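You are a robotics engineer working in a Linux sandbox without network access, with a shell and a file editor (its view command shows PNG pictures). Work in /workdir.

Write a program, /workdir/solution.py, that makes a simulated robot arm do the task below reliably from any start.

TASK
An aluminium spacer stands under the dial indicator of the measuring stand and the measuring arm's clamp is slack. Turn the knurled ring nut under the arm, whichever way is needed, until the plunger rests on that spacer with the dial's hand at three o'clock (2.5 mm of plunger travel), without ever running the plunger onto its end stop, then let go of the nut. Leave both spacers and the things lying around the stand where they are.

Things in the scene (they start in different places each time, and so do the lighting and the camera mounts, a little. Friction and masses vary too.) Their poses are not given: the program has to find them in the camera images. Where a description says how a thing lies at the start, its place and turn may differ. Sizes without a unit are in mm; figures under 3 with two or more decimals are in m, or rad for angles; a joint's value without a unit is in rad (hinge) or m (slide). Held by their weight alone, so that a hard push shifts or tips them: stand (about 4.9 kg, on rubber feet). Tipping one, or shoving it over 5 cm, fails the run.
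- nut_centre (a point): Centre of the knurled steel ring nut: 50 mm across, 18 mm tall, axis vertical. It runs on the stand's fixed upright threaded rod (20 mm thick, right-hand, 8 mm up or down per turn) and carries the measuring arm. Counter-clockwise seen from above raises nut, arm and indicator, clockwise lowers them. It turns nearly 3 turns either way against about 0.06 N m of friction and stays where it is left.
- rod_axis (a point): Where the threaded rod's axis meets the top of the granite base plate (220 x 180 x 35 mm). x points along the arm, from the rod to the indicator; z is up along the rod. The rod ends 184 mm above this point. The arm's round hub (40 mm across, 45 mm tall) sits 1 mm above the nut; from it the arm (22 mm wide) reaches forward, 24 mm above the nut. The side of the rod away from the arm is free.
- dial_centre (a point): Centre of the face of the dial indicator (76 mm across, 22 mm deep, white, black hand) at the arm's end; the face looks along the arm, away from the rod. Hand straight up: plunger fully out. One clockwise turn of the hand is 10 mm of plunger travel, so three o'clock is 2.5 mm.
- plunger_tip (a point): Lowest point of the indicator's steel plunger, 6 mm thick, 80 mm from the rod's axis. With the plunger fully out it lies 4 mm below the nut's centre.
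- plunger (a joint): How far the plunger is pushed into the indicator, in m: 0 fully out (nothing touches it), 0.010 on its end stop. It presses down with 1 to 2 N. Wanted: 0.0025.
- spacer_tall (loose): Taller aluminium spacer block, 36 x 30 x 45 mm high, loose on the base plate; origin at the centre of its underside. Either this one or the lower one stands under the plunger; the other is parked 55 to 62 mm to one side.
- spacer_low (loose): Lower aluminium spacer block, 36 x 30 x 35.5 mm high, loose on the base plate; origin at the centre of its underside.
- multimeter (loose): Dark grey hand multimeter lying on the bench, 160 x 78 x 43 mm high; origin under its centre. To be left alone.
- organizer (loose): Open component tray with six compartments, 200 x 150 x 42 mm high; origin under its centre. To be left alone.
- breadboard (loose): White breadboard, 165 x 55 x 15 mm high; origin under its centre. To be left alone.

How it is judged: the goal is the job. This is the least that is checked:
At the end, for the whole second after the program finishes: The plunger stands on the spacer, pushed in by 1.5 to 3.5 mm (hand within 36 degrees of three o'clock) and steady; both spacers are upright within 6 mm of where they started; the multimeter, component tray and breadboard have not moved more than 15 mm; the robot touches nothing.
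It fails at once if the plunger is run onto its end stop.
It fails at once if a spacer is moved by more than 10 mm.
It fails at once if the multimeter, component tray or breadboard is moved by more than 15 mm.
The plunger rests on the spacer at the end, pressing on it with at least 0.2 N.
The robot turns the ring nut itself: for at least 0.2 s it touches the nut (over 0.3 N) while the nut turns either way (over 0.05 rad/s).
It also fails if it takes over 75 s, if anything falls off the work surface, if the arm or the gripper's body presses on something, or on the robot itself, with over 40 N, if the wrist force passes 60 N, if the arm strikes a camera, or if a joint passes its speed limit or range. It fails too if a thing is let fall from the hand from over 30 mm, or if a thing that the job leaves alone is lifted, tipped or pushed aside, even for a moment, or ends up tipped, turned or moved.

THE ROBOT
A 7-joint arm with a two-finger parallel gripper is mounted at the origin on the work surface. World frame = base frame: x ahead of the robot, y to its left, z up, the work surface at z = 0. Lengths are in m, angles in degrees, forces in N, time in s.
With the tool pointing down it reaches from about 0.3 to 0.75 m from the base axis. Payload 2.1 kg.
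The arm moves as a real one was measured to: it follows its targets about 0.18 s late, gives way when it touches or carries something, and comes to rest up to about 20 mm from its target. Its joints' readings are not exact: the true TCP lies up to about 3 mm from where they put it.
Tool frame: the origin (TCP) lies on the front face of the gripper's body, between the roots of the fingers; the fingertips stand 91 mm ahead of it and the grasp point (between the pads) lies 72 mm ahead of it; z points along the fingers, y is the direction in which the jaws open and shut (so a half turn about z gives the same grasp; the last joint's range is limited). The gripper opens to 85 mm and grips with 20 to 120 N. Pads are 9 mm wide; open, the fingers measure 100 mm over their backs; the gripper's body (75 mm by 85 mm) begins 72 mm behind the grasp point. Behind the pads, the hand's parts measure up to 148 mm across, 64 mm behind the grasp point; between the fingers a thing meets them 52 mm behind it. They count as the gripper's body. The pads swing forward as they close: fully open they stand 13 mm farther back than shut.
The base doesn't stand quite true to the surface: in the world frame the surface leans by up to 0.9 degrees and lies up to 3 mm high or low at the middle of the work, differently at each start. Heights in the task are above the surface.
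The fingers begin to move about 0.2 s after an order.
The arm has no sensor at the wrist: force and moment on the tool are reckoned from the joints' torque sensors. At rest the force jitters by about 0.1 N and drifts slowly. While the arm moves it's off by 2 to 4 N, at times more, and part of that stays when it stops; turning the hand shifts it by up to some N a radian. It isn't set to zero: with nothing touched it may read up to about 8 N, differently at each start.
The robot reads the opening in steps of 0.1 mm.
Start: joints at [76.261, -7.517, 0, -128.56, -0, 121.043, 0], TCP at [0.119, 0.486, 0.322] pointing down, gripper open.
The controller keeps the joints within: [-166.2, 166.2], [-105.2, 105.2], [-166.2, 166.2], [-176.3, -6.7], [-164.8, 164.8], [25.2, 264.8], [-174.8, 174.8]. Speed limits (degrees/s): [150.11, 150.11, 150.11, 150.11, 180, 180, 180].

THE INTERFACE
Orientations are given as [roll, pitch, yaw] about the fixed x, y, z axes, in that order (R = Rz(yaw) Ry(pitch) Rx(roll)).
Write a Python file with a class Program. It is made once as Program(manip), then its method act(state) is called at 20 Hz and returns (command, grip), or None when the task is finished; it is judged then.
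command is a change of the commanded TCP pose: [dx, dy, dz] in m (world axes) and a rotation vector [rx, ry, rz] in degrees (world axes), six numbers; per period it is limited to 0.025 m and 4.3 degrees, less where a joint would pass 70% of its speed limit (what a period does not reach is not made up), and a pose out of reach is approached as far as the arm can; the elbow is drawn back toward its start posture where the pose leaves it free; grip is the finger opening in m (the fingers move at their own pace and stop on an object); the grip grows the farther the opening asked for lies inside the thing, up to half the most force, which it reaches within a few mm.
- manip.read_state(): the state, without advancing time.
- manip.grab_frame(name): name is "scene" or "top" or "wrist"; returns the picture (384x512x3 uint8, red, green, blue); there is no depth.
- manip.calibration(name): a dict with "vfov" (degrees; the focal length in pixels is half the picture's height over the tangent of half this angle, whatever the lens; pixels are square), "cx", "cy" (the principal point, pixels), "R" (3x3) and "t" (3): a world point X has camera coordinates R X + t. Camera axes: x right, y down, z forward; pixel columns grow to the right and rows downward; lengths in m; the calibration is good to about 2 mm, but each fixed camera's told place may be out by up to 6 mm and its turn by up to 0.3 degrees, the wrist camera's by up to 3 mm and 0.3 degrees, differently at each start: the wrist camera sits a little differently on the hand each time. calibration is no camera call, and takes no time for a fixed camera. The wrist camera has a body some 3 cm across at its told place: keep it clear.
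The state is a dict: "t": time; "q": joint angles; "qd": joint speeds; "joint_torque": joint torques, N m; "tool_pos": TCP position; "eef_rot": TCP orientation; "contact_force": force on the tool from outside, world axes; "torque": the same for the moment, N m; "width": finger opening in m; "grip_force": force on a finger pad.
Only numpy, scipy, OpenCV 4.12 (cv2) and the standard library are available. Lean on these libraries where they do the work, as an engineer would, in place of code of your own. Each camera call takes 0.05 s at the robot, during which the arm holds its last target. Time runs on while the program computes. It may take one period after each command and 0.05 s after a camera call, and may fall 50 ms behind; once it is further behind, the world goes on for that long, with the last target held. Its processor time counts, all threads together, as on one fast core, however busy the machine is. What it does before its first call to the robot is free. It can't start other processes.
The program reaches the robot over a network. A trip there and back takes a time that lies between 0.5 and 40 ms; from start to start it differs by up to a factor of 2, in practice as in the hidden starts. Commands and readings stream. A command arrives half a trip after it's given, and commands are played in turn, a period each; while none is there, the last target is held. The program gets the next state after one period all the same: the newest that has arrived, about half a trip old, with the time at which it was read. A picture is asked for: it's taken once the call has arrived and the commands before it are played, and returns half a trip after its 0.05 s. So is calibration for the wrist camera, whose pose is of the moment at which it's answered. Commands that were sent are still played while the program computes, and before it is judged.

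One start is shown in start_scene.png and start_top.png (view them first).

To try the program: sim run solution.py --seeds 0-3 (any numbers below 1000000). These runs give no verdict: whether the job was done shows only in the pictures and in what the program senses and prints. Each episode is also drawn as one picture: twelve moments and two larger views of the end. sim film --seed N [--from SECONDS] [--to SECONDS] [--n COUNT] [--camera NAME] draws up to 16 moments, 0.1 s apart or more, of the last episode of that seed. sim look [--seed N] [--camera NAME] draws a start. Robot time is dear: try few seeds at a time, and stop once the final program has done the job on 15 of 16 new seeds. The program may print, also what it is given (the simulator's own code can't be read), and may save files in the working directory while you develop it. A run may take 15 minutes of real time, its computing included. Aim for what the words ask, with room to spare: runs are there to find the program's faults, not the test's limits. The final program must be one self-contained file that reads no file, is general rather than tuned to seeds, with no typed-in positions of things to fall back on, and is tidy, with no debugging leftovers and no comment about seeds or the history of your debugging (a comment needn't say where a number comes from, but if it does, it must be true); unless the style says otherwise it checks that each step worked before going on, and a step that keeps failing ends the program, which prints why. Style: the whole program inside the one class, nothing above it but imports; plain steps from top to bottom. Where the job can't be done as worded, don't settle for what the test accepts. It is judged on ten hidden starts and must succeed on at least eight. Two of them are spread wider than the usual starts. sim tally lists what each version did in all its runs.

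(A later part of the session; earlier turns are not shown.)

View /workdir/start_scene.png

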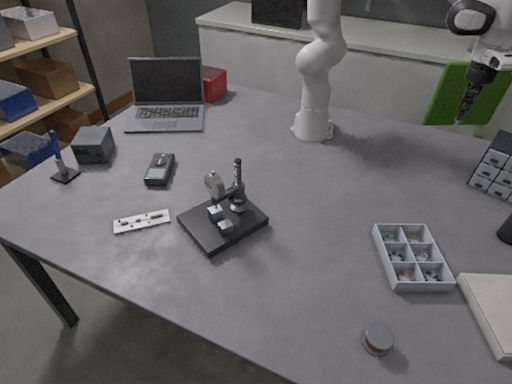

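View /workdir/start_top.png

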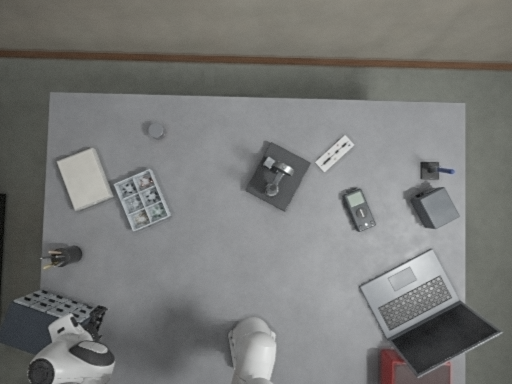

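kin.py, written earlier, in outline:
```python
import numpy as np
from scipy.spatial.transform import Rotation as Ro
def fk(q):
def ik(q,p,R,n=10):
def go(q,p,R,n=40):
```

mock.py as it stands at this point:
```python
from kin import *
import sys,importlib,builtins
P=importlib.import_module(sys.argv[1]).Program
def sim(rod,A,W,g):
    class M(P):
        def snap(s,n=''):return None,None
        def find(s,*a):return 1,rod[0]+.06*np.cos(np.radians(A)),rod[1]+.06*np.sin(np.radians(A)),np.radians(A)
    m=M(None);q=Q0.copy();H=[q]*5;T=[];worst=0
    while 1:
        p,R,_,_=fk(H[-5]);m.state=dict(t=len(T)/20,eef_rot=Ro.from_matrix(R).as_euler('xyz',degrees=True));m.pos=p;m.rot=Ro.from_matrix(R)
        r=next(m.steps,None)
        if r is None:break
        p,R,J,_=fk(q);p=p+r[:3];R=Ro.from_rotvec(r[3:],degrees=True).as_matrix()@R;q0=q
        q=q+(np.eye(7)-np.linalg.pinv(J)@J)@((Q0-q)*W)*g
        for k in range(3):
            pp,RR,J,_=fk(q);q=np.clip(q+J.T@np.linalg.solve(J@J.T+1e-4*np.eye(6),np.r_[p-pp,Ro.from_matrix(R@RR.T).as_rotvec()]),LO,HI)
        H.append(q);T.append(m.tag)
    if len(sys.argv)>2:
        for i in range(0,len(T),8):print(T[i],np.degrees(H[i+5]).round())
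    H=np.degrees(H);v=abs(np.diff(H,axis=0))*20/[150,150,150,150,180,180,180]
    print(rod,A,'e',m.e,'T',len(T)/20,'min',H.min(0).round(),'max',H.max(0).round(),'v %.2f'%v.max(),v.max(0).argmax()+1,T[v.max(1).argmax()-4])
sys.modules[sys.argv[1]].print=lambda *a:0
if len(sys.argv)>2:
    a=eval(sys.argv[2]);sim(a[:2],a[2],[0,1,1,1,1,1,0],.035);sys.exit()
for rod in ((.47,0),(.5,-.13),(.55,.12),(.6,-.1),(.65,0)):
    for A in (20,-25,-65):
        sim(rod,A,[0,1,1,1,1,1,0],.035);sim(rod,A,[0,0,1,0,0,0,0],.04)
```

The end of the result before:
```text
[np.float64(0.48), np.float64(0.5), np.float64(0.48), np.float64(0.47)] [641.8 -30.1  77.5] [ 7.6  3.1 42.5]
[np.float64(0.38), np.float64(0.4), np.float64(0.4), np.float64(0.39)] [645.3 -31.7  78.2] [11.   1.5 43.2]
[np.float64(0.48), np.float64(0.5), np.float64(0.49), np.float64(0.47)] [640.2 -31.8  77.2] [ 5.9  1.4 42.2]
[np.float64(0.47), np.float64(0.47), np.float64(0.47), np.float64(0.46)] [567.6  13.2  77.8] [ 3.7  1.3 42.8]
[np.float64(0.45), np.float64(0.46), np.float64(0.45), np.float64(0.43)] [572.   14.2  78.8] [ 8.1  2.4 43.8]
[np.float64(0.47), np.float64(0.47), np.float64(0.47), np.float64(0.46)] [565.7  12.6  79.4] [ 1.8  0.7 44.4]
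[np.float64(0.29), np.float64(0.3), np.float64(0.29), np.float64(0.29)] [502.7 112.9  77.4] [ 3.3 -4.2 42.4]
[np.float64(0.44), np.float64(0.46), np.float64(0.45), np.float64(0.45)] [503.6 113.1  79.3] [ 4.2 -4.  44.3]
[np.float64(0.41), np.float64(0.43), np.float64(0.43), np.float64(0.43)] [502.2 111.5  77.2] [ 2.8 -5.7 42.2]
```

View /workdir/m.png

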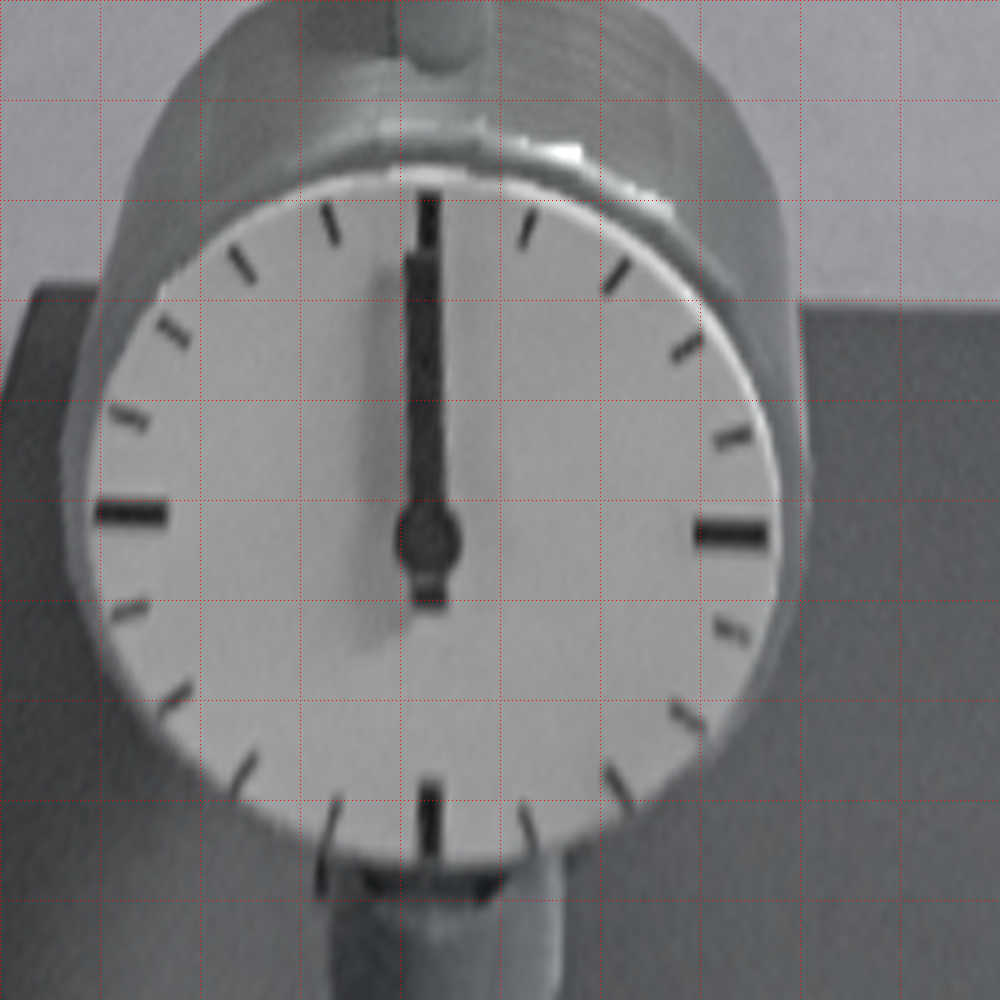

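```bash
cd /workdir; cat > solution.py <<'E'
import cv2
import numpy as np
from scipy.spatial.transform import Rotation


class Program:
    """Sets the dial indicator to 2.5 mm by turning the stand's ring nut.

    The dial faces away from the robot and the nut is free only on the robot's
    side, so the hand goes back and forth: read the dial with the wrist camera,
    ratchet the nut with a slanted grip, read the dial again.

    A pose is [x, y, z, heading, tilt, side, spin]: the TCP in m, then in degrees
    the heading, the tool's tilt from straight down toward that heading, its tilt
    to the side, and its spin about the fingers.
    """

    # The stand, in m.
    PLATE_HALF = (0.110, 0.090)
    PLATE_TOP = 0.035
    ROD_BEHIND_CENTRE = 0.060
    DIAL_AHEAD_OF_ROD = 0.091
    DIAL_ABOVE_PLATE = 0.140
    SPACERS = (0.045, 0.0355)
    TIP_BELOW_NUT = 0.004
    NUT_RADIUS = 0.025
    NUT_GROOVES = 44
    PITCH = 0.008
    DIAL_TURN = 0.010

    # The job, in m and s.
    WANTED = 0.0025
    CLOSE_ENOUGH = 0.0004
    BLIND_DROP = 0.008      # cannot reach the end stop from a plunger that is fully out
    TIME_LIMIT = 74.0
    DIAL_TRIP_TIME = 7.5

    # The hand, in m and degrees.
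    TILT = 52.0             # keeps the gripper's body clear of the hub and the rod
    GRASP_DEPTH = 0.075
    STAND_OFF = 0.060
    SWING_OFF = 0.022
    WIDE, OPEN, SHUT = 0.085, 0.076, 0.046
    SWING_SPEED = 38.0
    UP = np.array([0.0, 0.0, 1.0])

    class Stop(Exception):
        """A step failed and the job cannot go on."""

    def __init__(self, manip):
        self.manip = manip
        self.grip = self.WIDE
        self.steps = self.run()

    def act(self, state):
        self.state = state
        self.pos = np.array(state["tool_pos"])
        self.rot = Rotation.from_euler("xyz", state["eef_rot"], degrees=True)
        self.force = np.array(state["contact_force"])
        try:
            return next(self.steps), self.grip
        except StopIteration:
            return None
        except self.Stop as reason:
            print(f"Stopped at {state['t']:.1f} s: {reason}")
            return None

    # ------------------------------------------------------------------ the job

    def run(self):
        self.targets = [np.r_[self.pos, self.state["eef_rot"][2], 0, 0, 0]] * 5
        yield from self.locate_stand()
        yield from self.go_to_dial()
        travel = yield from self.read_dial()

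        while abs(travel - self.WANTED) > self.CLOSE_ENOUGH:
            if self.time_left() < 13:
                raise self.Stop(f"no time left to correct a reading of {travel * 1000:.2f} mm")
            yield from self.go_behind_nut()
            nut_height = yield from self.locate_nut()
            rise = self.rise_needed(travel, nut_height)
            yield from self.turn_nut(360 * rise / self.PITCH)
            if self.time_left() < self.DIAL_TRIP_TIME:
                raise self.Stop("the nut is turned and let go, but there is no time to check the dial")
            yield from self.go_back_to_dial()
            travel = yield from self.read_dial()

        print(f"Done: the dial shows {travel * 1000:.2f} mm.")

    def time_left(self):
        return self.TIME_LIMIT - self.state["t"]

    def rise_needed(self, travel, nut_height):
        """How far the nut has to go up, in m; negative is down."""
        if travel > 0.0003:
            return travel - self.WANTED
        # The plunger hangs free: head for the tallest spacer that fits under it.
        tip = nut_height - self.TIP_BELOW_NUT
        gap = next((tip - top for top in self.SPACERS if tip > top - 0.001), 0.0)
        return -min(max(gap, 0.0) + self.WANTED, self.BLIND_DROP)

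    def locate_stand(self):
        for _ in range(3):
            score, centre, self.yaw = self.fit_plate(*self.look("top"))
            if score > 0.6:
                break
            yield from self.hold(0.2)
        else:
            raise self.Stop("the stand's plate was not found in the top picture")
        self.rod = centre - self.ROD_BEHIND_CENTRE * self.level(self.yaw)
        self.dial = self.rod + self.DIAL_AHEAD_OF_ROD * self.level(self.yaw) + self.DIAL_ABOVE_PLATE * self.UP
        self.nut = self.rod + (np.mean(self.SPACERS) + self.TIP_BELOW_NUT) * self.UP
        self.bearing = self.heading_of(self.rod)
        # Headings that keep the fingers off the measuring arm and are within reach.
        self.swing = (max(self.yaw - 60, self.bearing - 60), min(self.yaw + 60, self.bearing + 50))
        if self.swing[1] - self.swing[0] < 20:
            raise self.Stop("the free side of the nut is out of reach")

    def go_to_dial(self):
        start, view = self.targets[-1], self.dial_view()
        above = view + [0, 0, 0.05, 0, 0, 0, 0]
        halfway = (start + above) / 2
        halfway[:3] = 0.55 * self.level(halfway[3]) + 0.40 * self.UP
        yield from self.move([halfway, above, view])

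    def read_dial(self):
        """The plunger's travel in m, from two pictures that agree."""
        readings = []
        yield from self.hold(0.4)
        for _ in range(6):
            angle = self.fit_hand(*self.look("wrist"))
            if angle is not None:
                for earlier in readings:
                    if abs(angle - earlier) < 5:
                        return (angle + earlier) / 2 / 360 * self.DIAL_TURN
                readings.append(angle)
            yield from self.hold(0.1)
        raise self.Stop("the dial could not be read")

    def crossing(self):
        """Poses over the rod and down behind it. The tool is tilted out in the
        arm's own plane, where the wrist passes its straight posture without flipping."""
        out = self.level(self.bearing)
        return [np.r_[self.rod + 0.02 * out + 0.355 * self.UP, self.bearing, 5, 0, -70],
                np.r_[self.rod - 0.10 * out + 0.310 * self.UP, self.bearing, 27, 0, -20],
                self.grasp_pose(self.bearing, self.STAND_OFF)]

    def go_behind_nut(self):
        self.grip = self.WIDE
        yield from self.move(self.crossing(), speeds=[0.28, 0.28, 0.17])

    def go_back_to_dial(self):
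        self.grip = self.WIDE
        yield from self.swing_to(self.bearing, self.STAND_OFF, self.STAND_OFF)
        yield from self.move(self.crossing()[1::-1] + [self.dial_view()], speeds=[0.17, 0.28, 0.28])

    def locate_nut(self):
        """Updates the nut's place and returns its height above the plate."""
        for _ in range(4):
            yield from self.hold(0.5)
            found = self.fit_nut(*self.look("wrist"))
            if found is not None:
                self.nut, height = found
                return height
        raise self.Stop("the nut was not found in the wrist picture")

    def turn_nut(self, angle):
        """Turns the nut by angle (counter-clockwise positive) in equal strokes."""
        low, high = self.swing
        misses = 0
        while abs(angle) > 6 and self.time_left() > 6:
            stroke = angle / np.ceil(abs(angle) / (high - low + 4))
            stroke = np.clip(stroke, low - high, high - low)
            first = np.clip(self.targets[-1][3], low + max(-stroke, 0), high - max(stroke, 0))
            yield from self.swing_to(first, 0.0, self.SWING_OFF)
            if (yield from self.take_hold()):
                angle -= yield from self.stroke(stroke)
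            else:
                misses += 1
            yield from self.let_go()
            if misses == 3:
                yield from self.back_off()
                raise self.Stop("the fingers keep missing the nut")
        yield from self.back_off()

    def take_hold(self):
        """Closes on the nut; says whether the nut is between the pads."""
        for _ in range(30):
            if np.linalg.norm(self.pos - self.targets[-1][:3]) < 0.003:
                break
            yield self.command(self.targets[-1])
        self.free_force = self.force
        self.grip = self.SHUT
        for _ in range(24):
            yield self.command(self.targets[-1], steer=False)
            if self.state["grip_force"] > 15:
                break
        yield from self.centre_on_nut()
        return self.holding()

    def holding(self):
        return self.state["grip_force"] > 10 and abs(self.state["width"] - 2 * self.NUT_RADIUS) < 0.003

    def centre_on_nut(self):
        """The closed jaws centre the hand on the nut: move the estimate and the target with it."""
        if self.holding():
            jaws = self.rot.apply([0, 1, 0])
            centre = self.pos + self.rot.apply([0, 0, self.GRASP_DEPTH])
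            self.nut = self.nut + jaws * (jaws @ (centre - self.nut))
        yield self.command(self.grasp_pose(self.targets[-1][3], 0.0), steer=False)

    def stroke(self, angle):
        """Swings the gripped nut about the rod; returns how far it went."""
        first, before = self.targets[-1][3], self.jaw_heading()
        base = self.nut
        for (turned,) in self.ramp([[0.0], [angle]], [abs(angle) / self.SWING_SPEED]):
            self.nut = base + self.UP * self.PITCH * turned / 360
            yield self.command(self.grasp_pose(first + turned, 0.0), steer=False)
            if np.linalg.norm(self.force - self.free_force) > 30 or not self.holding():
                print("A stroke was cut short: the grip was lost or the force rose.")
                break
        for _ in range(6):
            yield self.command(self.targets[-1], steer=False)
        yield from self.centre_on_nut()
        return (self.jaw_heading() - before + 180) % 360 - 180

    def let_go(self):
        self.grip = self.OPEN
        for _ in range(30):
            yield self.command(self.targets[-1], steer=False)
            if self.state["width"] > 0.062:
                return
        raise self.Stop("the fingers did not open")

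    def back_off(self):
        if self.time_left() < self.DIAL_TRIP_TIME + 0.5:
            yield from self.swing_to(self.targets[-1][3], self.STAND_OFF, self.STAND_OFF)
            yield from self.hold(0.3)

    # -------------------------------------------------------------------- poses

    @staticmethod
    def level(heading):
        return np.array([np.cos(np.radians(heading)), np.sin(np.radians(heading)), 0.0])

    @staticmethod
    def heading_of(vector):
        return np.degrees(np.arctan2(vector[1], vector[0]))

    @staticmethod
    def attitude(pose):
        heading, tilt, side, spin = pose[3:]
        return (Rotation.from_euler("z", heading, degrees=True)
                * Rotation.from_euler("YXZ", [-tilt, 180 + side, spin], degrees=True))

    def jaw_heading(self):
        return self.heading_of(self.rot.apply([0, 1, 0]))

    def grasp_pose(self, heading, off):
        """The slanted grip on the nut, drawn back along the fingers by off."""
        pose = np.array([0, 0, 0, heading, self.TILT, 0, 0])
        pose[:3] = self.nut - self.attitude(pose).apply([0, 0, self.GRASP_DEPTH + off])
        return pose

    def dial_view(self):
        """The most frontal view of the dial within reach, seen between the fingers."""
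        camera_on_hand = np.array([-0.080, 0.015, -0.081])
        sight_to_hand = Rotation.from_euler("xy", [-6, -30], degrees=True)
        shoulder, tcp_to_last_joint, wrist_offset, reach = 0.333 * self.UP, 0.208, 0.088, 0.688
        bearing = self.heading_of(self.dial)
        spin = Rotation.from_euler("z", max(0, self.yaw - bearing + 55), degrees=True)  # spares joint 7
        for elevation in range(52, 73, 2):
            sight = Rotation.from_euler("xyz", [180, elevation - 90, self.yaw + 180], degrees=True)
            hand = sight * spin * sight_to_hand
            tcp = self.dial - sight.apply([0, 0, 0.28]) - hand.apply(camera_on_hand)
            fingers = hand.apply([0, 0, 1])
            wrist = tcp - tcp_to_last_joint * fingers - shoulder
            across = wrist - fingers * (wrist @ fingers)
            if np.linalg.norm(wrist - wrist_offset * across / np.linalg.norm(across)) < reach:
                break
        down = Rotation.from_euler("xz", [180, bearing], degrees=True)
        return np.r_[tcp, bearing, (down.inv() * hand).as_euler("YXZ", degrees=True)]

    # ------------------------------------------------------------------- motion

    def command(self, pose, steer=True):
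        """One period's step to pose. With steer, the arm's sag and friction are
        integrated away; without, it is left to give way to the nut that it holds."""
        last, due = self.targets[-1], self.targets[-5]
        self.targets = self.targets[1:] + [pose]
        shift = pose[:3] - last[:3]
        turn = (self.attitude(pose) * self.attitude(last).inv()).as_rotvec(degrees=True)
        if steer:
            shift = shift + 0.12 * (due[:3] - self.pos)
        turn = turn + 0.10 * (self.attitude(due) * self.rot.inv()).as_rotvec(degrees=True) * steer
        return np.r_[shift, turn]

    @staticmethod
    def ramp(points, durations):
        """Samples a path of straight legs at 20 Hz, with its ends and corners smoothed."""
        points = np.asarray(points, float)
        times = np.r_[0, np.cumsum(np.maximum(durations, 0.05))] * 20
        window = np.hanning(17)[1:-1]
        ticks = np.arange(1 - len(window), np.ceil(times[-1]) + len(window))
        return np.column_stack([np.convolve(np.interp(ticks, times, column), window / window.sum(), "valid")
                                for column in points.T])

    def follow(self, poses):
        """Runs through poses in free air and stops the job if something is in the way."""
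        usual = self.force
        for pose in poses:
            yield self.command(pose)
            usual = usual + 0.03 * (self.force - usual)
            if np.linalg.norm(self.force - usual) > 20 or np.linalg.norm(self.pos - self.targets[0][:3]) > 0.06:
                raise self.Stop("the arm is blocked or cannot follow its path")

    def hold(self, seconds):
        yield from self.follow([self.targets[-1]] * round(seconds * 20))

    def move(self, poses, speeds=0.28):
        points = np.array([self.targets[-1]] + poses)
        legs = np.diff(points, axis=0)
        turns = np.hypot(legs[:, 3] - legs[:, 6], np.linalg.norm(legs[:, 4:6], axis=1))
        durations = np.maximum(np.linalg.norm(legs[:, :3], axis=1) / speeds, turns / 70)
        yield from self.follow(self.ramp(points, durations))

    def swing_to(self, heading, off, off_between):
        """Swings the open hand round the nut, drawn back by at least off_between on the way."""
        now = self.targets[-1]
        off_now = np.linalg.norm(now[:3] - self.nut) - self.GRASP_DEPTH
        off_between = max(off_between, off_now)
        points = np.array([[now[3], off_now], [now[3], off_between], [heading, off_between], [heading, off]])
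        legs = np.abs(np.diff(points, axis=0))
        path = self.ramp(points, legs[:, 0] / self.SWING_SPEED + legs[:, 1] / 0.08)
        poses = np.array([self.grasp_pose(*point) for point in path])
        # A new estimate of the nut's place is blended in along the way.
        poses += np.outer(np.linspace(1, 0, len(poses)) ** 2, now - poses[0])
        yield from self.follow(poses)

    # ------------------------------------------------------------------- vision

    def look(self, name):
        """The picture as log brightness, which evens out the lighting, and its camera."""
        camera = self.manip.calibration(name)
        grey = cv2.cvtColor(self.manip.grab_frame(name), cv2.COLOR_RGB2GRAY)
        return np.log(grey.astype(np.float32) + 8), camera

    @staticmethod
    def eye(camera):
        return -np.asarray(camera["R"]).T @ camera["t"]

    @staticmethod
    def sample(picture, camera, points):
        """The picture's values at a two-dimensional grid of world points."""
        local = points @ np.asarray(camera["R"]).T + camera["t"]
        focal = picture.shape[0] / 2 / np.tan(np.radians(camera["vfov"]) / 2)
        pixels = local[..., :2] / local[..., 2:] * focal + [camera["cx"], camera["cy"]]
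        return cv2.remap(picture, pixels.astype(np.float32), None, cv2.INTER_LINEAR,
                         borderMode=cv2.BORDER_REPLICATE)

    def fit_plate(self, picture, camera):
        """Score, centre and yaw of the best dark rectangle of the plate's size on the bench."""
        cell, cells = 0.01 / 3, 126
        middle = np.array([0.6, 0.0, self.PLATE_TOP])
        axis = np.arange(-cells, cells) * cell
        x, y = np.meshgrid(axis, axis)
        bench = self.sample(picture, camera, middle + np.dstack([x, y, 0 * x]))
        nx, ny = (round(half / cell) for half in self.PLATE_HALF)
        fits = []
        for yaw in np.arange(-115.0, 65.0, 1.5):
            turned = cv2.warpAffine(bench, cv2.getRotationMatrix2D((cells, cells), yaw, 1), bench.shape,
                                    borderMode=cv2.BORDER_REPLICATE)
            edge_x = cv2.blur(np.tanh(2 * cv2.Sobel(turned, -1, 1, 0)), (1, 2 * ny - 1))
            edge_y = cv2.blur(np.tanh(2 * cv2.Sobel(turned, -1, 0, 1)), (2 * nx - 1, 1))
            sides = np.array([np.roll(edge_x, -nx, 1), -np.roll(edge_x, nx, 1),
                              np.roll(edge_y, -ny, 0), -np.roll(edge_y, ny, 0)])
            _, score, _, (i, j) = cv2.minMaxLoc(sides.mean(0) + sides.min(0))
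            fits.append((score, middle + axis[i] * self.level(yaw) + axis[j] * self.level(yaw + 90), yaw))
        return max(fits, key=lambda fit: fit[0])

    def fit_hand(self, picture, camera):
        """The hand's angle in degrees clockwise from twelve o'clock, or None.
        The face is first squared up on its ring of ticks. Sizes on it are in mm."""
        def grid(half):
            axis = np.arange(-half, half + 0.1, 0.5)
            return np.meshgrid(axis, -axis)

        def bar(x, y, angle, inner, outer, width):
            along = x * np.sin(np.radians(angle)) + y * np.cos(np.radians(angle))
            across = x * np.cos(np.radians(angle)) - y * np.sin(np.radians(angle))
            inside = np.minimum(np.minimum(along - inner, outer - along), width / 2 - abs(across))
            return np.clip(0.5 + inside, 0, 1).astype(np.float32)

        x, y = grid(35)
        ticks = sum(bar(x, y, angle, *((29.5, 33.5, 1.2) if angle % 90 else (26.5, 33.5, 2.4)))
                    for angle in range(0, 360, 18))
        ring = (np.hypot(x, y) > 24) & (np.hypot(x, y) < 34)
        ticks = cv2.GaussianBlur(ticks, (0, 0), 1.2)
        pattern = ((ticks - ticks[ring].mean()) * ring).astype(np.float32)

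        ink = cv2.morphologyEx(picture, cv2.MORPH_BLACKHAT, np.ones((9, 9), np.uint8))
        ink = np.tanh(ink / 0.5)
        sight = self.dial - self.eye(camera)
        sight /= np.linalg.norm(sight)
        u, v = (mm[..., None] / 1000 for mm in grid(65))
        fits = []
        for yaw in self.yaw + np.arange(-6, 7, 2):
            plane = self.dial + u * self.level(yaw + 90) + v * self.UP
            for depth in np.arange(-0.018, 0.019, 0.006):
                face = self.sample(ink, camera, plane + depth * sight)
                _, score, _, corner = cv2.minMaxLoc(cv2.matchTemplate(face, pattern, cv2.TM_CCORR))
                fits.append((score, corner, face))
        _, corner, face = max(fits, key=lambda fit: fit[0])

        warp = np.float32([[1, 0, corner[0]], [0, 1, corner[1]]])
        mask = np.zeros(face.shape, np.uint8)
        mask[corner[1]:corner[1] + len(ring), corner[0]:corner[0] + len(ring)] = ring
        try:
            match, warp = cv2.findTransformECC(ticks, face, warp, cv2.MOTION_AFFINE,
                                               (cv2.TERM_CRITERIA_COUNT, 20, 0), mask, 5)
        except cv2.error:
            return None
        face = cv2.warpAffine(face, warp, ticks.shape, flags=cv2.INTER_LINEAR | cv2.WARP_INVERSE_MAP)

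        # The hand stands proud of the face, so from above its pivot seems lower.
        drop = 1.3 * -sight[2] / np.hypot(*sight[:2])
        rays = cv2.warpPolar(face, (48, 720), (70, 70 + 2 * drop), 48, cv2.INTER_LINEAR | cv2.WARP_FILL_OUTLIERS)
        darkness = np.roll(rays[:, 16:].mean(1), 180)
        peak = darkness.argmax() + np.arange(-30, 31)
        weight = np.maximum(darkness.take(peak, mode="wrap") - darkness.max() / 2, 0)
        if match < 0.5 or darkness.max() < 0.4:
            return None
        return ((peak @ weight / weight.sum()) / 2 + 15) % 360 - 15

    def fit_nut(self, picture, camera):
        """The nut's centre and its height above the plate, or None. The right axis is the
        one about which the knurl unrolls into evenly spaced stripes."""
        sight = self.nut - self.eye(camera)
        sight /= np.linalg.norm(sight)
        side = self.level(self.heading_of(sight) + 90)
        around = np.arange(-66.0, 66.1, 1.5)
        rim = self.NUT_RADIUS * np.array([self.level(self.heading_of(-sight) + angle) for angle in around])
        stripes = np.exp(1j * self.NUT_GROOVES * np.radians(around))

        def unroll(centre, heights):
            return self.sample(picture, camera, centre + rim + heights[:, None, None] * self.UP)

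        def knurl(centre, heights, rows):
            flat = unroll(centre, heights)
            flat = np.tanh((flat - cv2.blur(flat, (5, 1))) / 0.15)
            band = abs(np.convolve(flat @ stripes, np.ones(rows), "same")) / rows / len(around)
            return band.max(), centre + heights[band.argmax()] * self.UP

        def search(centre, sideways, depths, heights, rows):
            return max((knurl(centre + s * side + d * sight, heights, rows) for s in sideways for d in depths),
                       key=lambda fit: fit[0])

        _, centre = search(self.nut, np.linspace(-0.02, 0.02, 41), np.linspace(-0.018, 0.018, 10),
                           np.linspace(-0.026, 0.026, 27), 7)
        score, centre = search(centre, np.linspace(-0.001, 0.001, 7), np.linspace(-0.004, 0.004, 9),
                               np.linspace(-0.012, 0.012, 49), 29)

        # The rod's foot flange shows a dark rim, 6 mm high, standing on the plate.
        step = 0.00025
        depths = np.arange(0.020, 0.070, step)
        slope = np.gradient(unroll(centre, -depths)[:, abs(around) < 40], axis=0)
        slope = np.tanh(slope / 0.04).mean(1)
        foot = slope[25:] - slope[:-25]
        if score < 0.2 or foot.max() < 0.6:
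            return None
        return centre, depths[25 + foot.argmax()]
E
cat > vt.py <<'E'
import pickle,glob,cv2,numpy as np,time,sys
src=open('solution.py').read().replace("        if match < 0.5","        print('   match %.2f dark %.2f'%(match,darkness.max()),warp.round(2).ravel(),end=' ');self.dbg=face\n        if match < 0.5").replace("        if score < 0.2 or","        print('   knurl %.2f foot %.2f'%(score,foot.max()),end=' ')\n        if score < 0.2 or")
exec(src);np.set_printoptions(precision=4,suppress=True,linewidth=200)
class M:
    def calibration(s,n):return s.p[3]
    def grab_frame(s,n):return s.p[2]
D=[]
for f in sorted(glob.glob('d/r_*'))[int(sys.argv[1]):]:
    log,pics,info=pickle.load(open(f,'rb'));m=M();P=Program(m);print(f)
    for p in pics:
        m.p=p;t=time.process_time()
        if p[1]=='top':
            list(P.locate_stand());print(P.rod,P.yaw,P.fit_plate(*P.look('top'))[0]);n0=P.nut
        elif p[1]=='wrist' and 'dial' in p[0]:print(P.fit_hand(*P.look('wrist')),'%.2fs'%(time.process_time()-t));D.append(P.dbg)
        elif p[1]=='wrist' and p[0]!='over':print(P.fit_nut(*P.look('wrist')),'%.2fs'%(time.process_time()-t))
while len(D)%12:D.append(D[0]*0)
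cv2.imwrite('m.png',np.vstack([np.hstack(D[i:i+12]) for i in range(0,len(D),12)])*255)
E
python3 vt.py 1
```

```text
d/r_1799218192220.pkl
[ 0.634  -0.0335  0.035 ] -32.5 1.645362377166748
   match 0.90 dark 0.83 [ 0.99 -0.01 61.01  0.02  0.97 90.52] -1.2607872588326323 0.89s
   knurl 0.41 foot 1.91 (array([ 0.6416, -0.0301,  0.0773]), np.float64(0.042500000000000024)) 0.16s
   knurl 0.32 foot 1.94 (array([ 0.6462, -0.0323,  0.0777]), np.float64(0.042250000000000024)) 0.37s
   knurl 0.43 foot 1.75 (array([ 0.6405, -0.0313,  0.0766]), np.float64(0.042750000000000024)) 0.37s
d/r_1799218223115.pkl
[0.564  0.0121 0.035 ] -56.5 1.6965434551239014
   match 0.94 dark 0.94 [ 1.02  0.   56.4  -0.02  1.01 72.55] -1.527102266227871 0.91s
   knurl 0.41 foot 2.00 (array([0.5687, 0.0132, 0.0772]), np.float64(0.04200000000000002)) 0.15s
   knurl 0.40 foot 1.97 (array([0.5724, 0.0135, 0.0783]), np.float64(0.042250000000000024)) 0.37s
   knurl 0.41 foot 2.00 (array([0.5686, 0.0134, 0.0777]), np.float64(0.04175000000000002)) 0.37s
d/r_1799218255878.pkl
[0.4994 0.1171 0.035 ] 8.0 0.989738941192627
   match 0.94 dark 0.90 [ 1.   -0.01 51.26 -0.01  0.99 69.88] -1.2989355744542763 0.91s
   knurl 0.23 foot 1.86 (array([0.5019, 0.1123, 0.077 ]), np.float64(0.042500000000000024)) 0.15s
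   knurl 0.38 foot 1.23 (array([0.5038, 0.1134, 0.0786]), np.float64(0.043500000000000025)) 0.38s
   knurl 0.36 foot 1.88 (array([0.5017, 0.1106, 0.0772]), np.float64(0.043000000000000024)) 0.40s
[ WARN:0@5.085] global loadsave.cpp:1063 imwrite_ Unsupported depth image for selected encoder is fallbacked to CV_8U.
```

```bash
cd /workdir; python3 - <<'E'
s=open('solution.py').read()
a=s.index('    @staticmethod\n    def sample');b=s.index('    def fit_plate')
s=s[:a]+'''    @staticmethod
    def pixels(picture, camera, points):
        local = points @ np.asarray(camera["R"]).T + camera["t"]
        focal = picture.shape[0] / 2 / np.tan(np.radians(camera["vfov"]) / 2)
        return (local[..., :2] / local[..., 2:] * focal + [camera["cx"], camera["cy"]]).astype(np.float32)

    def rectify(self, picture, camera, middle, right, down, cells):
        """A square-on view of a plane, cells pixels each way from middle; right and down span a pixel."""
        corners = cells * np.float32([[-1, -1], [1, -1], [1, 1], [-1, 1]])
        seen = self.pixels(picture, camera, middle + corners @ np.array([right, down]))
        return cv2.warpPerspective(picture, cv2.getPerspectiveTransform(seen, corners + cells),
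                                   (2 * cells + 1, 2 * cells + 1), borderMode=cv2.BORDER_REPLICATE)

'''+s[b:]
s=s.replace('''        axis = np.arange(-cells, cells) * cell
        x, y = np.meshgrid(axis, axis)
        bench = self.sample(picture, camera, middle + np.dstack([x, y, 0 * x]))
''','')
s=s.replace('''            turned = cv2.warpAffine(bench, cv2.getRotationMatrix2D((cells, cells), yaw, 1), bench.shape,
                                    borderMode=cv2.BORDER_REPLICATE)
''','''            along, across = cell * self.level(yaw), cell * self.level(yaw + 90)
            bench = self.rectify(picture, camera, middle, along, across, cells)
''').replace('Sobel(turned','Sobel(bench').replace("middle + axis[i] * self.level(yaw) + axis[j] * self.level(yaw + 90)","middle + (i - cells) * along + (j - cells) * across")
s=s.replace('''        def grid(half):
            axis = np.arange(-half, half + 0.1, 0.5)
            return np.meshgrid(axis, -axis)

        def bar(x, y, angle''','''        axis = np.arange(-35, 35.1, 0.5)
        x, y = np.meshgrid(axis, -axis)

        def bar(angle''').replace("        x, y = grid(35)\n","").replace("bar(x, y, angle, *","bar(angle, *")
s=s.replace("        u, v = (mm[..., None] / 1000 for mm in grid(65))\n","").replace("            plane = self.dial + u * self.level(yaw + 90) + v * self.UP\n","")
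s=s.replace("face = self.sample(ink, camera, plane + depth * sight)","""face = self.rectify(ink, camera, self.dial + depth * sight,
                                    0.0005 * self.level(yaw + 90), -0.0005 * self.UP, 140)""")
s=s.replace("            return self.sample(picture, camera, centre + rim + heights[:, None, None] * self.UP)","""            seen = self.pixels(picture, camera, centre + rim + heights[:, None, None] * self.UP)
            return cv2.remap(picture, seen, None, cv2.INTER_LINEAR, borderMode=cv2.BORDER_REPLICATE)""")
s=s.replace("        self.manip = manip\n","        cv2.setNumThreads(1)\n        self.manip = manip\n")
open('solution.py','w').write(s)
E
export OMP_NUM_THREADS=1 OPENBLAS_NUM_THREADS=1; python3 vt.py 1 2>&1 | grep -v knurl
cat > mock.py <<'E'
from kin import *
import sys,solution
P=solution.Program;solution.print=lambda *a:0
def sim(rod,A,W,g,v=0):
    class M(P):
        n=0
        def look(s,n):return None,None
        def fit_plate(s,*a):return 1,np.r_[rod,.035]+.06*s.level(A),A
        def fit_hand(s,*a):s.n+=1;return 0 if s.n<3 else 90
        def fit_nut(s,*a):return np.r_[rod,.078],.0425
    m=M(None);q=Q0.copy();H=[q]*5;T=[];clear=1;w=.085
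    while 1:
        p,R,_,_=fk(H[-5]);w=np.clip(max(m.grip,.05),w-.004,w+.004)
        r=m.act(dict(t=len(T)/20,eef_rot=Ro.from_matrix(R).as_euler('xyz',degrees=True),tool_pos=p,contact_force=[0,0,0],width=w,grip_force=40*(w<.051)))
        if r is None:break
        r=r[0]
        for y in (-.045,0,.045):
          f=p+R@[0,y,.08*(y!=0)]
          for o,rad in ((m.dial,.052),(m.rod+[0,0,.184],.01)):clear=min(clear,np.linalg.norm(f-o)-rad)
        p,R,J,_=fk(q);p=p+r[:3];R=Ro.from_rotvec(r[3:],degrees=True).as_matrix()@R;q0=q
        q=q+(np.eye(7)-np.linalg.pinv(J)@J)@((Q0-q)*W)*g
        for k in range(3):
            pp,RR,J,_=fk(q);q=np.clip(q+J.T@np.linalg.solve(J@J.T+1e-4*np.eye(6),np.r_[p-pp,Ro.from_matrix(R@RR.T).as_rotvec()]),LO,HI)
        H.append(q);gg=m.steps;nm=[]
        while gg:nm.append(gg.__name__);gg=gg.gi_yieldfrom
        T.append('/'.join(nm[1:3]))
    if v:
        for i in range(0,len(T),8):print(i/20,T[i],np.degrees(H[i+5]).round())
    H=np.degrees(H);v=abs(np.diff(H,axis=0))*20/[150,150,150,150,180,180,180]
    print(rod,A,'T',len(T)/20,'clr %.3f'%clear,'min',H.min(0).round(),'max',H.max(0).round(),'v %.2f'%v.max(),v.max(0).argmax()+1,T[v.max(1).argmax()-4])
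if len(sys.argv)>1:
    a=eval(sys.argv[1]);sim(a[:2],a[2],[0,1,1,1,1,1,0],.035,1);sys.exit()
for rod in ((.47,0),(.5,-.15),(.55,.15),(.61,-.1),(.66,0)):
    for A in (15,-25,-65):
        sim(rod,A,[0,1,1,1,1,1,0],.035);sim(rod,A,[0,0,1,0,0,0,0],.04)
E
python3 mock.py
```

```text
[ WARN:0@4.778] global loadsave.cpp:1063 imwrite_ Unsupported depth image for selected encoder is fallbacked to CV_8U.
d/r_1799218192220.pkl
[ 0.634  -0.0335  0.035 ] -32.5 1.6957846879959106
   match 0.90 dark 0.83 [  0.99  -0.01  71.01   0.02   0.97 100.52] -1.2608247895902451 0.72s
d/r_1799218223115.pkl
[0.564  0.0121 0.035 ] -56.5 1.7307453155517578
   match 0.94 dark 0.94 [ 1.02  0.   66.4  -0.02  1.01 82.55] -1.527123954191154 0.71s
d/r_1799218255878.pkl
[0.4991 0.1183 0.035 ] 9.5 1.058320164680481
   match 0.94 dark 0.90 [ 1.01 -0.01 53.81 -0.02  0.99 81.57] -1.283365991502535 0.72s
(0.47, 0) 15 T 6.9 clr 0.047 min [  -1.  -46.  -20. -176.  -19.   89. -124.] max [ 76.  30.   2. -79.   2. 206.   0.] v 0.57 6 go_behind_nut/move
(0.47, 0) 15 T 6.9 clr 0.048 min [  -1.  -46.  -18. -176.  -21.   89. -123.] max [ 76.  30.   2. -79.   6. 206.   0.] v 0.57 6 go_behind_nut/move
(0.47, 0) -25 T 7.05 clr 0.046 min [  -2.  -46.  -24. -176.   -4.   92. -133.] max [ 76.  25.   3. -83.   9. 206.   0.] v 0.57 6 go_behind_nut/move
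(0.47, 0) -25 T 7.05 clr 0.046 min [  -2.  -46.  -23. -176.   -4.   92. -133.] max [ 76.  25.   4. -83.  10. 206.   0.] v 0.57 6 go_behind_nut/move
(0.47, 0) -65 T 7.15 clr 0.043 min [  -4.  -46.  -37. -176.   -1.  110. -141.] max [  76.    4.    5. -113.   13.  209.    0.] v 0.60 7 go_behind_nut/move
(0.47, 0) -65 T 7.15 clr 0.043 min [  -5.  -46.  -34. -176.   -0.  110. -140.] max [  76.    4.    6. -113.   16.  210.    0.] v 0.60 7 go_behind_nut/move
(0.5, -0.15) 15 T 39.85 clr 0.050 min [ -64.  -33.  -22. -174.  -71.   87. -122.] max [ 76.  38.  23. -70.  58. 242.  10.] v 0.51 6 go_behind_nut/move
(0.5, -0.15) 15 T 39.85 clr 0.050 min [ -41.  -33.  -20. -174.  -71.   87. -121.] max [ 76.  37.   9. -70.  59. 241.   8.] v 0.51 6 go_behind_nut/move
(0.5, -0.15) -25 T 36.95 clr 0.050 min [ -51.  -33.  -25. -174.  -48.   84. -132.] max [ 76.  42.  18. -60. 110. 242.  11.] v 0.51 6 go_behind_nut/move
(0.5, -0.15) -25 T 36.95 clr 0.050 min [ -34.  -33.  -24. -174.  -49.   84. -131.] max [ 76.  42.   9. -60. 109. 241.   6.] v 0.51 6 go_behind_nut/move
(0.5, -0.15) -65 T 39.75 clr 0.045 min [ -27.  -33.  -32. -174.   -7.   98. -139.] max [ 76.  42.   6. -86. 111. 242.  12.] v 0.51 6 go_behind_nut/move
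(0.5, -0.15) -65 T 39.75 clr 0.045 min [ -25.  -33.  -30. -174.   -5.   98. -139.] max [ 76.  42.   7. -86. 109. 241.   6.] v 0.52 7 go_behind_nut/move
(0.55, 0.15) 15 T 35.95 clr 0.053 min [ -19.  -23.  -17. -166.  -48.   91. -127.] max [ 76.  47.  17. -60. 109. 242.   7.] v 0.50 5 go_back_to_dial/swing_to
(0.55, 0.15) 15 T 35.95 clr 0.053 min [  -3.  -23.  -16. -166.  -49.   91. -126.] max [ 76.  47.   5. -60. 110. 241.   5.] v 0.48 5 go_back_to_dial/swing_to
(0.55, 0.15) -25 T 38.9 clr 0.047 min [ -14.  -23.  -21. -166.  -42.   90. -134.] max [ 76.  47.  14. -63. 112. 241.   8.] v 0.54 5 turn_nut/stroke
(0.55, 0.15) -25 T 38.9 clr 0.047 min [  -1.  -23.  -20. -166.  -43.   90. -135.] max [ 76.  47.   5. -63. 111. 240.   4.] v 0.49 5 go_back_to_dial/swing_to
(0.55, 0.15) -65 T 48.6 clr 0.024 min [   0.  -23.  -29. -166.   -3.  111. -127.] max [  76.   48.    6. -103.  114.  241.    9.] v 0.68 5 turn_nut/stroke
(0.55, 0.15) -65 T 48.6 clr 0.024 min [   2.  -23.  -27. -166.   -2.  111. -126.] max [  76.   47.    3. -103.  111.  240.    4.] v 0.49 5 go_back_to_dial/swing_to
(0.61, -0.1) 15 T 36.75 clr 0.054 min [ -48.  -15.  -22. -157. -102.   99. -122.] max [ 76.  45.  12. -63.  81. 230.  37.] v 1.14 3 go_back_to_dial/move
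(0.61, -0.1) 15 T 36.75 clr 0.054 min [ -39.  -14.  -21. -157.  -98.   99. -121.] max [ 76.  45.   3. -63.  78. 231.  35.] v 0.50 5 turn_nut/swing_to
(0.61, -0.1) -25 T 36.7 clr 0.053 min [ -44.  -14.  -25. -157.  -48.  102. -127.] max [ 76.  54.  19. -65. 109. 245.   7.] v 0.51 5 go_back_to_dial/swing_to
(0.61, -0.1) -25 T 36.7 clr 0.053 min [ -32.  -14.  -24. -157.  -49.  102. -126.] max [ 76.  53.   4. -65. 113. 241.   8.] v 0.51 5 go_back_to_dial/swing_to
(0.61, -0.1) -65 T 39.7 clr 0.044 min [ -25.  -14.  -29. -157.   -5.   93. -138.] max [ 76.  53.  10. -61. 112. 245.   4.] v 0.58 5 turn_nut/stroke
(0.61, -0.1) -65 T 39.7 clr 0.044 min [ -24.  -14.  -28. -157.   -5.   93. -139.] max [ 76.  53.   5. -61. 113. 241.   2.] v 0.51 7 go_behind_nut/move
(0.66, 0) 15 T 36.5 clr 0.054 min [ -37.  -11.  -20. -150.  -90.   97. -124.] max [ 76.  49.  14. -47. 100. 230.  33.] v 0.64 1 go_behind_nut/move
(0.66, 0) 15 T 36.5 clr 0.054 min [ -31.  -11.  -19. -150.  -87.   97. -123.] max [ 76.  49.   7. -47. 102. 228.  33.] v 0.65 5 turn_nut/stroke
(0.66, 0) -25 T 36.5 clr 0.053 min [ -35.  -12.  -23. -150.  -50.  101. -127.] max [ 76.  61.  21. -55. 110. 249.  10.] v 0.56 5 turn_nut/stroke
(0.66, 0) -25 T 36.5 clr 0.053 min [ -23.  -12.  -22. -150.  -51.  101. -127.] max [ 76.  61.   4. -55. 117. 242.  13.] v 0.64 5 turn_nut/stroke
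(0.66, 0) -65 T 42.8 clr 0.040 min [ -18.  -12.  -28. -150.   -2.   96. -135.] max [ 76.  61.  14. -59. 115. 249.   1.] v 1.02 5 turn_nut/stroke
(0.66, 0) -65 T 42.8 clr 0.040 min [ -17.  -12.  -26. -150.   -3.   95. -136.] max [ 76.  61.   4. -59. 116. 243.   1.] v 0.57 5 turn_nut/stroke
```

```bash
cd /workdir; python3 - <<'E'
s=open('solution.py').read()
s=s.replace("    STAND_OFF = 0.060\n","")
s=s.replace("self.STAND_OFF","self.stand_off")
s=s.replace("        # Headings that keep","        # Near the base the elbow cannot fold far enough for the full stand-off.\n        self.stand_off = np.clip(np.linalg.norm(self.rod[:2]) - 0.45, 0.03, 0.06)\n        # Headings that keep")
s=s.replace("""np.r_[self.rod - 0.10 * out + 0.310 * self.UP, self.bearing, 27, 0, -20],
""","""np.r_[self.rod - (0.04 + self.stand_off) * out + 0.30 * self.UP, self.bearing, 18, 0, -20],
                np.r_[self.rod - (0.05 + self.stand_off) * out + 0.20 * self.UP, self.bearing, 30, 0, 0],
""").replace("speeds=[0.28, 0.28, 0.17]","speeds=[0.28, 0.28, 0.22, 0.15]").replace("speeds=[0.17, 0.28, 0.28]","speeds=[0.15, 0.22, 0.28, 0.28]").replace("crossing()[1::-1]","crossing()[-2::-1]")
open('solution.py','w').write(s)
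E
sed -i 's/for rod in .*/for rod in ((.46,0),(.48,0),(.5,0),(.58,0),(.66,0)):/' mock.py; export OMP_NUM_THREADS=1 OPENBLAS_NUM_THREADS=1; python3 mock.py
python3 -c "
import cProfile,sys;sys.argv=['',3]
cProfile.run(open('vt.py').read(),sort='tottime')" | head -24
```

```text
(0.46, 0) 15 T 35.4 clr 0.038 min [ -49.  -37.  -26. -176.  -73.   90. -123.] max [ 76.  32.  27. -82.  87. 252.  18.] v 0.75 3 go_back_to_dial/move
(0.46, 0) 15 T 35.4 clr 0.038 min [ -26.  -37.  -18. -176.  -72.   89. -123.] max [ 76.  33.  17. -82.  84. 251.  10.] v 0.66 6 go_behind_nut/move
(0.46, 0) -25 T 35.4 clr 0.031 min [ -33.  -37.  -26. -176.  -45.   93. -133.] max [ 76.  37.  21. -86. 107. 252.  17.] v 0.72 3 go_back_to_dial/move
(0.46, 0) -25 T 35.4 clr 0.031 min [ -16.  -37.  -23. -176.  -45.   93. -133.] max [ 76.  38.  14. -86. 104. 251.  12.] v 0.65 6 go_behind_nut/move
(0.46, 0) -65 T 41.8 clr 0.005 min [  -8.  -37.  -37. -176.   -4.  110. -140.] max [  76.   38.   11. -114.  111.  251.   19.] v 0.80 3 go_back_to_dial/move
(0.46, 0) -65 T 41.8 clr 0.006 min [  -7.  -37.  -35. -176.   -3.  110. -140.] max [  76.   37.    8. -114.  106.  251.   13.] v 0.71 3 go_behind_nut/move
(0.48, 0) 15 T 35.45 clr 0.045 min [ -48.  -33.  -24. -176.  -73.   88. -125.] max [ 76.  33.  25. -75.  87. 249.  16.] v 0.77 3 go_back_to_dial/move
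(0.48, 0) 15 T 35.45 clr 0.045 min [ -26.  -32.  -18. -176.  -72.   88. -124.] max [ 76.  34.  14. -75.  84. 248.   8.] v 0.65 6 go_behind_nut/move
(0.48, 0) -25 T 35.45 clr 0.045 min [ -32.  -33.  -24. -176.  -44.   91. -133.] max [ 76.  39.  19. -80. 107. 249.  15.] v 0.72 3 go_back_to_dial/move
(0.48, 0) -25 T 35.45 clr 0.045 min [ -16.  -32.  -23. -176.  -45.   91. -133.] max [ 76.  39.  12. -80. 104. 248.   9.] v 0.64 6 go_behind_nut/move
(0.48, 0) -65 T 41.8 clr 0.032 min [ -10.  -33.  -36. -176.   -4.  110. -141.] max [  76.   39.   10. -111.  111.  248.   17.] v 0.79 3 go_back_to_dial/move
(0.48, 0) -65 T 41.8 clr 0.032 min [  -8.  -33.  -34. -176.   -3.  110. -141.] max [  76.   39.    7. -111.  106.  248.   11.] v 0.66 3 go_behind_nut/move
(0.5, 0) 15 T 35.85 clr 0.050 min [ -49.  -32.  -23. -176.  -77.   86. -126.] max [ 76.  37.  24. -68.  91. 246.  14.] v 0.80 3 go_back_to_dial/move
(0.5, 0) 15 T 35.85 clr 0.050 min [ -26.  -32.  -18. -176.  -76.   85. -125.] max [ 76.  37.  12. -68.  87. 245.   8.] v 0.69 6 go_behind_nut/move
(0.5, 0) -25 T 35.85 clr 0.048 min [ -33.  -32.  -23. -176.  -47.   89. -134.] max [ 76.  40.  19. -73. 109. 246.  13.] v 0.70 3 go_back_to_dial/move
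(0.5, 0) -25 T 35.85 clr 0.048 min [ -17.  -32.  -22. -176.  -47.   89. -134.] max [ 76.  41.  11. -73. 107. 245.   7.] v 0.69 6 go_behind_nut/move
(0.5, 0) -65 T 42.1 clr 0.043 min [ -12.  -32.  -35. -176.   -4.  110. -141.] max [  76.   41.   10. -107.  111.  245.   15.] v 0.75 3 go_back_to_dial/move
(0.5, 0) -65 T 42.1 clr 0.043 min [  -9.  -32.  -32. -176.   -2.  110. -141.] max [  76.   40.    6. -107.  109.  245.    9.] v 0.69 6 go_behind_nut/move
(0.58, 0) 15 T 36.05 clr 0.053 min [ -45.  -19.  -20. -164.  -81.   95. -124.] max [ 76.  40.  20. -64.  95. 235.  18.] v 1.07 3 go_back_to_dial/move
(0.58, 0) 15 T 36.05 clr 0.053 min [ -27.  -18.  -19. -164.  -80.   95. -123.] max [ 76.  40.   3. -64.  92. 234.  19.] v 0.60 6 go_behind_nut/move
(0.58, 0) -25 T 36.0 clr 0.051 min [ -34.  -18.  -23. -164.  -48.   95. -130.] max [ 76.  48.  16. -64. 109. 242.   6.] v 0.77 3 go_back_to_dial/move
(0.58, 0) -25 T 36.0 clr 0.051 min [ -19.  -18.  -22. -164.  -49.   95. -130.] max [ 76.  48.   5. -64. 111. 241.   6.] v 0.60 6 go_behind_nut/move
(0.58, 0) -65 T 42.3 clr 0.043 min [ -17.  -18.  -30. -164.   -3.  104. -140.] max [ 76.  49.   8. -88. 113. 242.   8.] v 0.80 3 go_back_to_dial/move
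(0.58, 0) -65 T 42.3 clr 0.043 min [ -15.  -18.  -28. -164.   -2.  104. -140.] max [ 76.  48.   5. -88. 111. 241.   3.] v 0.60 6 go_behind_nut/move
(0.66, 0) 15 T 36.15 clr 0.054 min [ -43.  -11.  -20. -149.  -92.   97. -124.] max [ 76.  49.  18. -47. 100. 230.  33.] v 1.48 3 go_behind_nut/move
(0.66, 0) 15 T 36.15 clr 0.054 min [ -35.  -11.  -19. -150.  -89.   97. -123.] max [ 76.  49.   9. -47. 102. 228.  33.] v 0.91 3 go_behind_nut/move
(0.66, 0) -25 T 36.2 clr 0.053 min [ -37.  -12.  -23. -149.  -49.  101. -127.] max [ 76.  61.  23. -55. 110. 249.   7.] v 1.22 3 go_behind_nut/move
(0.66, 0) -25 T 36.2 clr 0.053 min [ -27.  -12.  -22. -150.  -50.  101. -127.] max [ 76.  61.  10. -55. 117. 242.  11.] v 1.06 3 go_behind_nut/move
(0.66, 0) -65 T 42.45 clr 0.043 min [ -19.  -12.  -28. -150.   -1.   96. -135.] max [ 76.  61.  14. -59. 115. 249.   1.] v 1.02 5 turn_nut/stroke
(0.66, 0) -65 T 42.45 clr 0.043 min [ -19.  -12.  -26. -149.   -2.   95. -136.] max [ 76.  61.  13. -59. 116. 243.   1.] v 1.15 3 go_behind_nut/move
d/r_1799218255878.pkl
[0.4991 0.1183 0.035 ] 9.5 1.058320164680481
   match 0.94 dark 0.90 [ 1.01 -0.01 53.81 -0.02  0.99 81.57] -1.283365991502535 0.73s
   knurl 0.23 foot 1.87 (array([0.5019, 0.1125, 0.077 ]), np.float64(0.042500000000000024)) 0.11s
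   knurl 0.38 foot 1.25 (array([0.5037, 0.1132, 0.0783]), np.float64(0.043000000000000024)) 0.11s
   knurl 0.36 foot 1.87 (array([0.5016, 0.1106, 0.077 ]), np.float64(0.042750000000000024)) 0.10s
         589597 function calls (574283 primitive calls) in 2.204 seconds

   Ordered by: internal time

   ncalls  tottime  percall  cumtime  percall filename:lineno(function)
       49    0.579    0.012    0.579    0.012 {matchTemplate}
      289    0.198    0.001    0.198    0.001 {warpPerspective}
     1711    0.142    0.000    0.148    0.000 <string>:355(pixels)
     1899    0.121    0.000    0.121    0.000 {blur}
        1    0.085    0.085    0.085    0.085 {findTransformECC}
        2    0.075    0.037    0.564    0.282 <string>:368(fit_plate)
     1422    0.055    0.000    0.227    0.000 <string>:447(unroll)
      480    0.053    0.000    0.053    0.000 {Sobel}
      393    0.048    0.000    0.048    0.000 {built-in method marshal.loads}
    65/62    0.048    0.001    0.052    0.001 {built-in method _imp.create_dynamic}
      776    0.039    0.000    0.039    0.000 {method 'read' of '_io.BufferedReader' objects}
     1925    0.039    0.000    0.039    0.000 {method 'reduce' of 'numpy.ufunc' objects}
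     1419    0.033    0.000    0.294    0.000 <string>:451(knurl)
[ WARN:0@2.052] global loadsave.cpp:1063 imwrite_ Unsupported depth image for selected encoder is fallbacked to CV_8U.
Traceback (most recent call last):
  File "<string>", line 3, in <module>
    cProfile.run(open('vt.py').read(),sort='tottime')
    ~~~~~~~~~~~~^^^^^^^^^^^^^^^^^^^^^^^^^^^^^^^^^^^^^
BrokenPipeError: [Errno 32] Broken pipe
```

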